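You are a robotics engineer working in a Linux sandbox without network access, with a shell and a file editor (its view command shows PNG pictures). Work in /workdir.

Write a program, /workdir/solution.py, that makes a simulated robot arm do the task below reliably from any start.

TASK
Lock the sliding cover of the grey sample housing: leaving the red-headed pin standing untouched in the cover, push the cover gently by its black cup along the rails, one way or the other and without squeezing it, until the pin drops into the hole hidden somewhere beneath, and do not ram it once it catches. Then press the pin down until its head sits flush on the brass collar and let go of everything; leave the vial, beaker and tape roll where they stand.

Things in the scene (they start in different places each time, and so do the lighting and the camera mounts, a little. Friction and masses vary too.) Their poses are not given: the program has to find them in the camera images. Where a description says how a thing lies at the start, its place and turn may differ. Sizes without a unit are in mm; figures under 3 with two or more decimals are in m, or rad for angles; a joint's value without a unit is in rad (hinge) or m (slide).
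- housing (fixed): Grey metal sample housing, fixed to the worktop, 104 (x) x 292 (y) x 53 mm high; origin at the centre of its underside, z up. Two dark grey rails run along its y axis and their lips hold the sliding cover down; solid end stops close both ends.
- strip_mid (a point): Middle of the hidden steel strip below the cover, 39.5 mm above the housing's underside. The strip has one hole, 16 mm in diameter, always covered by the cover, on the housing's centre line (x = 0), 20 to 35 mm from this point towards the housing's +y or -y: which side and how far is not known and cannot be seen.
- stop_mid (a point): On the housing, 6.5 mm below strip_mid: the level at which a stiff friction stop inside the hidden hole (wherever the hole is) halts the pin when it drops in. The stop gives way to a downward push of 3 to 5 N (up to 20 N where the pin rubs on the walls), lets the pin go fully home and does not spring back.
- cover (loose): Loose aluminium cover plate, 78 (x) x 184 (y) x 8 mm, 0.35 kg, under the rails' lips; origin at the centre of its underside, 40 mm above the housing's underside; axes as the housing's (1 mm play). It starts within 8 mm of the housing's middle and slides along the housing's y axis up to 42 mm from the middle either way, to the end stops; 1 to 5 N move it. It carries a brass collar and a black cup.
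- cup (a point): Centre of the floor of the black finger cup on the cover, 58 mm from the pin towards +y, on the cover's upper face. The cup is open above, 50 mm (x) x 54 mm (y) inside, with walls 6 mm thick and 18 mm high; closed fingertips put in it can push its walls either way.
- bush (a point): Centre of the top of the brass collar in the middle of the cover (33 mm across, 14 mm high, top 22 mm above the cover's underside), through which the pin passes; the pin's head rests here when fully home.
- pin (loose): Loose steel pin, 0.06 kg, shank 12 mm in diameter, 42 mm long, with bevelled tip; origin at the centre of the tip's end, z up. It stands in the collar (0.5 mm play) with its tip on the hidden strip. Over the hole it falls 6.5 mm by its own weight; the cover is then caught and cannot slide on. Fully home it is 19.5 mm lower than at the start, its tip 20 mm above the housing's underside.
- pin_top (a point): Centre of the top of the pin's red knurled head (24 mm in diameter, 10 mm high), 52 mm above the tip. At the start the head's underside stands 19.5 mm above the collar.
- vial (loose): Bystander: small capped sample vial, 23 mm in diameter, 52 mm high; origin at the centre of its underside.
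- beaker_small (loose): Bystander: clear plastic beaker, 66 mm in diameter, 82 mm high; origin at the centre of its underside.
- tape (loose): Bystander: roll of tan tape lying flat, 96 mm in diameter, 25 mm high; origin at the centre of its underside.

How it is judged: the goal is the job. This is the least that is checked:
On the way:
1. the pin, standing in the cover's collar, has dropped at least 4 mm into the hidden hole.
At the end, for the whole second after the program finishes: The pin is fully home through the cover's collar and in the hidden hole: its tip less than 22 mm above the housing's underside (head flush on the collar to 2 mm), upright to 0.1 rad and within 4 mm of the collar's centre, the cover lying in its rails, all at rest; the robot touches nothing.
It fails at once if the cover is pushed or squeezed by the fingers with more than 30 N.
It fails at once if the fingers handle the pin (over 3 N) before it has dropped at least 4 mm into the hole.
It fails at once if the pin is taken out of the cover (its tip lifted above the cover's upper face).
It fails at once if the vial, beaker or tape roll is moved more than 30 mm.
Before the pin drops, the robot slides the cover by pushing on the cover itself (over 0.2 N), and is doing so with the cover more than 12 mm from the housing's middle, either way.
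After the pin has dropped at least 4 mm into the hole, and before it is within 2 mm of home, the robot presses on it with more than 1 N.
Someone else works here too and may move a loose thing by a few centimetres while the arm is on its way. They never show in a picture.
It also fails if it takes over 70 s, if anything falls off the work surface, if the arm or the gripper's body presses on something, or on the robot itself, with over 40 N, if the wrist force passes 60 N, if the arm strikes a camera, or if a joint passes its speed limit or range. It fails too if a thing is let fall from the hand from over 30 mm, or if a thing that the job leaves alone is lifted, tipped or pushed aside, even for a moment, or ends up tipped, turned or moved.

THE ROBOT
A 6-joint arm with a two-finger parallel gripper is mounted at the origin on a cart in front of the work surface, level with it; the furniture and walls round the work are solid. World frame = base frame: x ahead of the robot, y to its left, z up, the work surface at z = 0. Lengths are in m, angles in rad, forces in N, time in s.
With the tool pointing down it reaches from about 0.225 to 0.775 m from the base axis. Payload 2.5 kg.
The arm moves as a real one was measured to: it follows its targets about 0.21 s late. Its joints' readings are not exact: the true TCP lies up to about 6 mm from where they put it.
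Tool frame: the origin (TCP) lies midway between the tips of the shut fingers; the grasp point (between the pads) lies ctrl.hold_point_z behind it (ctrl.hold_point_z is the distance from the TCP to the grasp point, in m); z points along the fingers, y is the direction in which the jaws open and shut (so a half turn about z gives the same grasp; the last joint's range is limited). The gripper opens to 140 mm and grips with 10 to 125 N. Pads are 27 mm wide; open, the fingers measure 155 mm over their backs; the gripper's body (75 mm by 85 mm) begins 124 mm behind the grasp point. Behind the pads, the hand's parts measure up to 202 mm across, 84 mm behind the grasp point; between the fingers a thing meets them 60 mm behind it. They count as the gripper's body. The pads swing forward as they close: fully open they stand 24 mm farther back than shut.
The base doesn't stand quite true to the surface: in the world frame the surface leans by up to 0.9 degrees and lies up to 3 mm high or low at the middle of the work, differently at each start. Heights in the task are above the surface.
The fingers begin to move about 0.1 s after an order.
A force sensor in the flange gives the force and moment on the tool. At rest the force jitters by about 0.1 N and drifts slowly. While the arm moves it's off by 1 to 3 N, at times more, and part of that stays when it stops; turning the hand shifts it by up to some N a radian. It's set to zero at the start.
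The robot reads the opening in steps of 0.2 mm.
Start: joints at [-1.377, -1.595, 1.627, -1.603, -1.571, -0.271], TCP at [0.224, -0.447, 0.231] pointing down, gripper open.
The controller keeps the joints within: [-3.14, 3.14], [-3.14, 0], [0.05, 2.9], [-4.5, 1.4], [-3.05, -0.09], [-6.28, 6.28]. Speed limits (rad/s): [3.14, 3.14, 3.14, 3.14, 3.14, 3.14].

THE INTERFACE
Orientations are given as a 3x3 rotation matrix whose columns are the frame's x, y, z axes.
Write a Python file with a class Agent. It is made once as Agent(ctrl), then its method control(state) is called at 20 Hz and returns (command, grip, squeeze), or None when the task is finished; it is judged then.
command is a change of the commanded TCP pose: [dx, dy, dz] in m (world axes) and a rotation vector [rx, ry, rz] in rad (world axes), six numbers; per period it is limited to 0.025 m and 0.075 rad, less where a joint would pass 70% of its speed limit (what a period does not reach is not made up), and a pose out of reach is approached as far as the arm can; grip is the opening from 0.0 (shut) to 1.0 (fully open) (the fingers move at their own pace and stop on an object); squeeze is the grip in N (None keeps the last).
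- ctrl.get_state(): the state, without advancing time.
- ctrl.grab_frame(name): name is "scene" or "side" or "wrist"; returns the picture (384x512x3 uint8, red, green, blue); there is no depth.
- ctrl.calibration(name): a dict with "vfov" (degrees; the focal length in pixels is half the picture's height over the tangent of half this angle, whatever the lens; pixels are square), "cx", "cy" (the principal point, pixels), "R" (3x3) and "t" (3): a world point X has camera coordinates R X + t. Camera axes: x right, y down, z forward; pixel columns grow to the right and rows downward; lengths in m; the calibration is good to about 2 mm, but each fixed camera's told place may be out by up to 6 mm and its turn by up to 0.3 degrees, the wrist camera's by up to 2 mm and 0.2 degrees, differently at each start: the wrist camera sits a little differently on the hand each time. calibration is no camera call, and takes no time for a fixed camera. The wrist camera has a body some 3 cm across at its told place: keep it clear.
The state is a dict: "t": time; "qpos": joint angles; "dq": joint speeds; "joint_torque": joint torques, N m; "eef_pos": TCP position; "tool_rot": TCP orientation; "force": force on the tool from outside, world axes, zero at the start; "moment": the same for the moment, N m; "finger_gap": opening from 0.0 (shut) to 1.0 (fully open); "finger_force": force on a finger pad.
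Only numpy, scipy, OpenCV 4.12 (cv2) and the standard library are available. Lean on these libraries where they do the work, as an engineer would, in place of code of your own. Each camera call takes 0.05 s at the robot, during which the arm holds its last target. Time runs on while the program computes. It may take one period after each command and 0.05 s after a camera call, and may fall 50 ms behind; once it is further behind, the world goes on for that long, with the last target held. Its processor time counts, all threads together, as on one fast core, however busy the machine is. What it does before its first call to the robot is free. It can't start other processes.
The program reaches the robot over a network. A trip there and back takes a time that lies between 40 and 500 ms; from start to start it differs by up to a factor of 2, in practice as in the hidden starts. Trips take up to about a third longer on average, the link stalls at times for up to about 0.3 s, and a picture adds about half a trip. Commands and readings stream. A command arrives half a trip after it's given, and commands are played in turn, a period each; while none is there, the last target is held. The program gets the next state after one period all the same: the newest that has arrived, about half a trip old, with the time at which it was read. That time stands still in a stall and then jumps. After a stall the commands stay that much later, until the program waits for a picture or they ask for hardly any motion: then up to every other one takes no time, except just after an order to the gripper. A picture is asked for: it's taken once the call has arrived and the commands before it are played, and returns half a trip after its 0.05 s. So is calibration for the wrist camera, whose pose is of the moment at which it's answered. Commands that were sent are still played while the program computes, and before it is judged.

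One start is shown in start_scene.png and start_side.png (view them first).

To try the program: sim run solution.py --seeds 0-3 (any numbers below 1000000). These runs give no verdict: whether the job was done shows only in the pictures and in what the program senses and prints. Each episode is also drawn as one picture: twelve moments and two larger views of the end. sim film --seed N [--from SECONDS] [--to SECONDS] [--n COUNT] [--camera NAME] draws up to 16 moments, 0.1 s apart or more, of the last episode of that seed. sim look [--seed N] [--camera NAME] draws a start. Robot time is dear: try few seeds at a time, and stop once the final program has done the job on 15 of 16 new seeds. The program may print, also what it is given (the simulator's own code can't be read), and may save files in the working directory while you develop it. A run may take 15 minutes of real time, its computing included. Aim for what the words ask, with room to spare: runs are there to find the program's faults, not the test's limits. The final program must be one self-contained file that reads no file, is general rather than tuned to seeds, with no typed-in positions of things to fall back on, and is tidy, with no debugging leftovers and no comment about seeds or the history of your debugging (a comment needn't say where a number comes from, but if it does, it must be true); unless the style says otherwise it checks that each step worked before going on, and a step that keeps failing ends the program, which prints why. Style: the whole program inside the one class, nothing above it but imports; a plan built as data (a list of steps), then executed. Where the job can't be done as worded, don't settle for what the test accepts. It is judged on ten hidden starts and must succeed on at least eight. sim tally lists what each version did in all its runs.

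View /workdir/start_scene.png

View /workdir/start_side.png

```bash
cd /workdir; ls -la; sim --help; sim run --help; sim look --help; sim film --help; nproc; python3 -V
```

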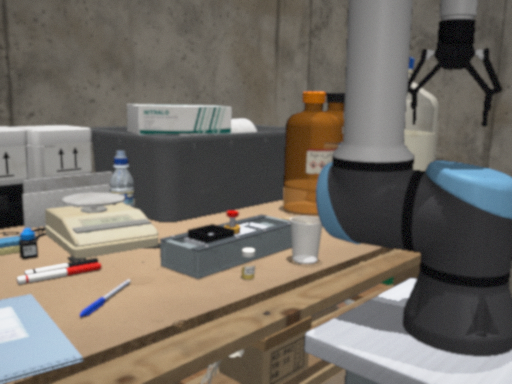

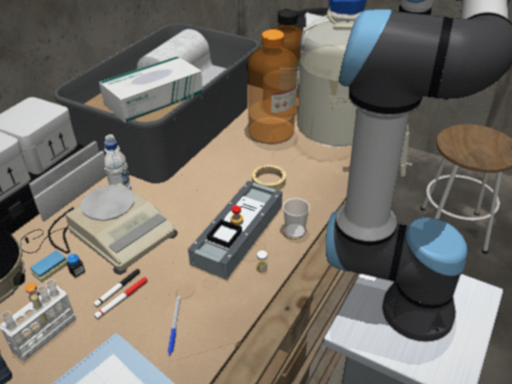

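```text
total 588
drwxr-xr-x  3 agent agent   4096 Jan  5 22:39 .
drwxr-xr-x 23 root  root    4096 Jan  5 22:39 ..
drwxr-xr-x  2 agent agent   4096 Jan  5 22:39 pics
-rw-r--r--  1 agent agent 299896 Jan  1  1970 start_scene.png
-rw-r--r--  1 agent agent 284634 Jan  1  1970 start_side.png
usage: sim [-h] {run,look,film,tally} ...

positional arguments:
  {run,look,film,tally}

options:
  -h, --help            show this help message and exit
usage: sim run [-h] [--seeds SEEDS] [--film] program

positional arguments:
  program

options:
  -h, --help     show this help message and exit
  --seeds SEEDS
  --film
usage: sim look [-h] [--seed SEED] [--camera CAMERA]

options:
  -h, --help       show this help message and exit
  --seed SEED
  --camera CAMERA
usage: sim film [-h] [--seed SEED] [--from START] [--to STOP] [--n N]
                [--camera CAMERA]

options:
  -h, --help       show this help message and exit
  --seed SEED
  --from START
  --to STOP
  --n N
  --camera CAMERA
4
Python 3.13.15
```

```bash
cd /workdir; ls pics; for s in 1 2 3 4 5 6; do sim look --seed $s --camera side; done; sim look --seed 1 --camera wrist; sim look --seed 1; ls pics; sim tally
```

```text
picture: /workdir/pics/look_1.png
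picture: /workdir/pics/look_2.png
picture: /workdir/pics/look_3.png
picture: /workdir/pics/look_4.png
picture: /workdir/pics/look_5.png
picture: /workdir/pics/look_6.png
picture: /workdir/pics/look_7.png
picture: /workdir/pics/look_8.png
look_1.png
look_2.png
look_3.png
look_4.png
look_5.png
look_6.png
look_7.png
look_8.png
no runs yet
```

```bash
cd /workdir; python3 -c "
import cv2,numpy as np
I=[cv2.imread(f'pics/look_{i}.png') for i in range(1,9)]
print([i.shape for i in I])
I=[cv2.resize(i,(512,384)) for i in I]+[np.zeros((384,512,3),np.uint8)]
cv2.imwrite('m.png',np.vstack([np.hstack(I[k:k+3]) for k in (0,3,6)]))"
```

View /workdir/m.png

```text
[(384, 512, 3), (384, 512, 3), (384, 512, 3), (384, 512, 3), (384, 512, 3), (384, 512, 3), (384, 512, 3), (384, 512, 3)]
```

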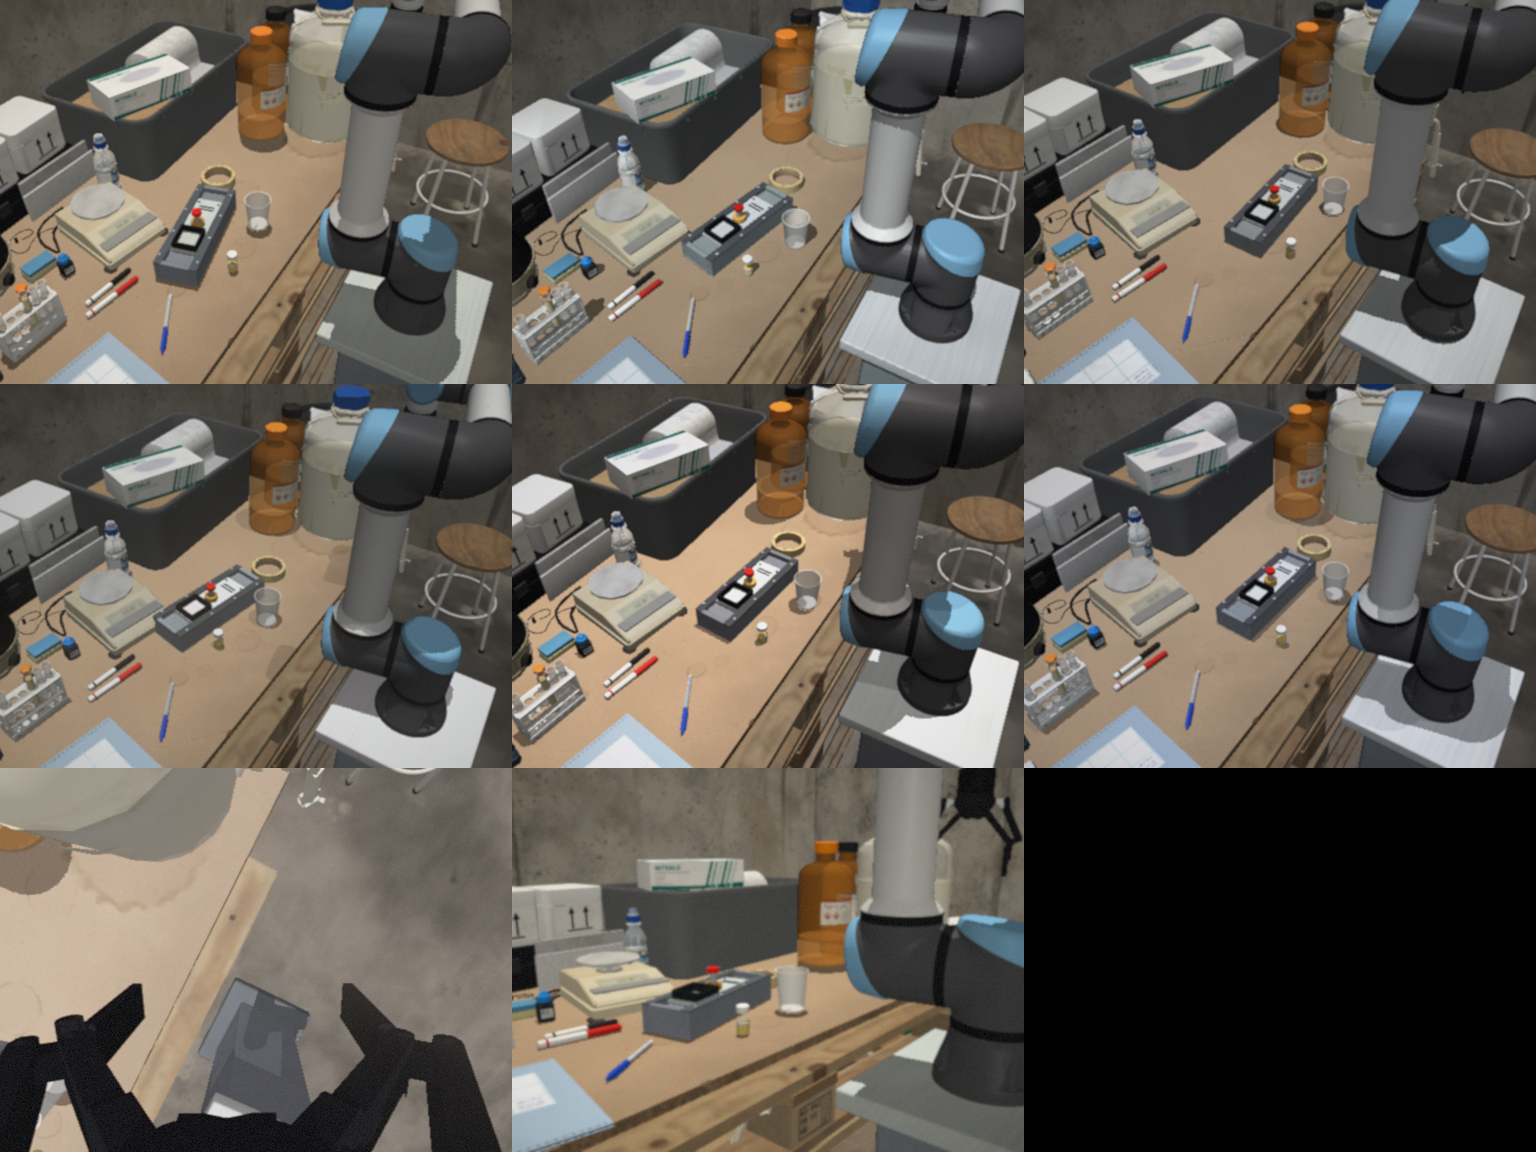

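```bash
cd /workdir; mkdir -p d; cat > probe.py <<'E'
import numpy as np, cv2, pickle, time
class Agent:
    def __init__(s,c):
        s.c=c; np.set_printoptions(precision=4,suppress=True)
        print(c.hold_point_z, c.get_state())
        D={}
        for n in ('scene','side','wrist'):
            k=c.calibration(n); im=c.grab_frame(n); D[n]=(im,k)
            print(n,k,-np.array(k['R']).T@k['t'],c.get_state()['t'])
        pickle.dump(D,open('d/p0.pkl','wb'))
    def control(s,st): return None
E
sim run probe.py --seeds 1; ls d
```

```text
seed 1: ran (1.78 s)
  peaks (forces smoothed over 0.04 s; joint_speed as a share of its limit): {'wrist_N': 0.02, 'joint_speed': 0.0}
  printed:
    0.0188 {'t': 0.0, 'qpos': array([-1.3773, -1.5945,  1.6272, -1.6035, -1.5708, -0.2713]), 'dq': array([-0.0016,  0.0006, -0.0034,  0.0004,  0.0035,  0.0028]), 'joint_torque': array([  0.2613, -22.2885, -23.73  ,  -2.6604,   0.0272,   0.0045]), 'eef_pos': array([ 0.2241, -0.447 ,  0.2312]), 'tool_rot': array([[ 0.4482, -0.8939, -0.    ],
           [-0.8939, -0.4482, -0.    ],
           [ 0.    ,  0.    , -1.    ]]), 'force': array([0., 0., 0.]), 'moment': array([0.0121, 0.0081, 0.0046]), 'finger_force': 0.0, 'finger_gap': 0.9993785714285714}
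    scene {'vfov': 40.432448992538625, 'cx': 260.9775952683454, 'cy': 199.22393112912786, 'R': array([[-0.7564, -0.6541,  0.0051],
           [-0.1598,  0.1772, -0.9711],
           [ 0.6343, -0.7353, -0.2386]]), 't': array([0.3029, 0.1594, 0.7295])} [-0.2082  0.7063  0.3273] 0.1083
    side {'vfov': 39.870644954146925, 'cx': 256.0737342684552, 'cy': 189.17635576119906, 'R': array([[-0.8787, -0.4774,  0.0058],
           [-0.3091,  0.5596, -0.769 ],
           [ 0.3638, -0.6775, -0.6393]]), 't': array([0.3291, 0.2592, 1.1548])} [-0.0508  0.7944  0.9356] 0.2583
    wrist {'vfov': 65.32032562532353, 'cx': 254.30312052972712, 'cy': 189.4826937063173, 'R': array([[-0.8938, -0.4484,  0.    ],
           [-0.4356,  0.8684,  0.237 ],
           [-0.1063,  0.2118, -0.9715]]), 't': array([-0.0065,  0.4552,  0.5791])} [ 0.2541 -0.5209  0.4547] 0.4583
1 run
p0.pkl
```

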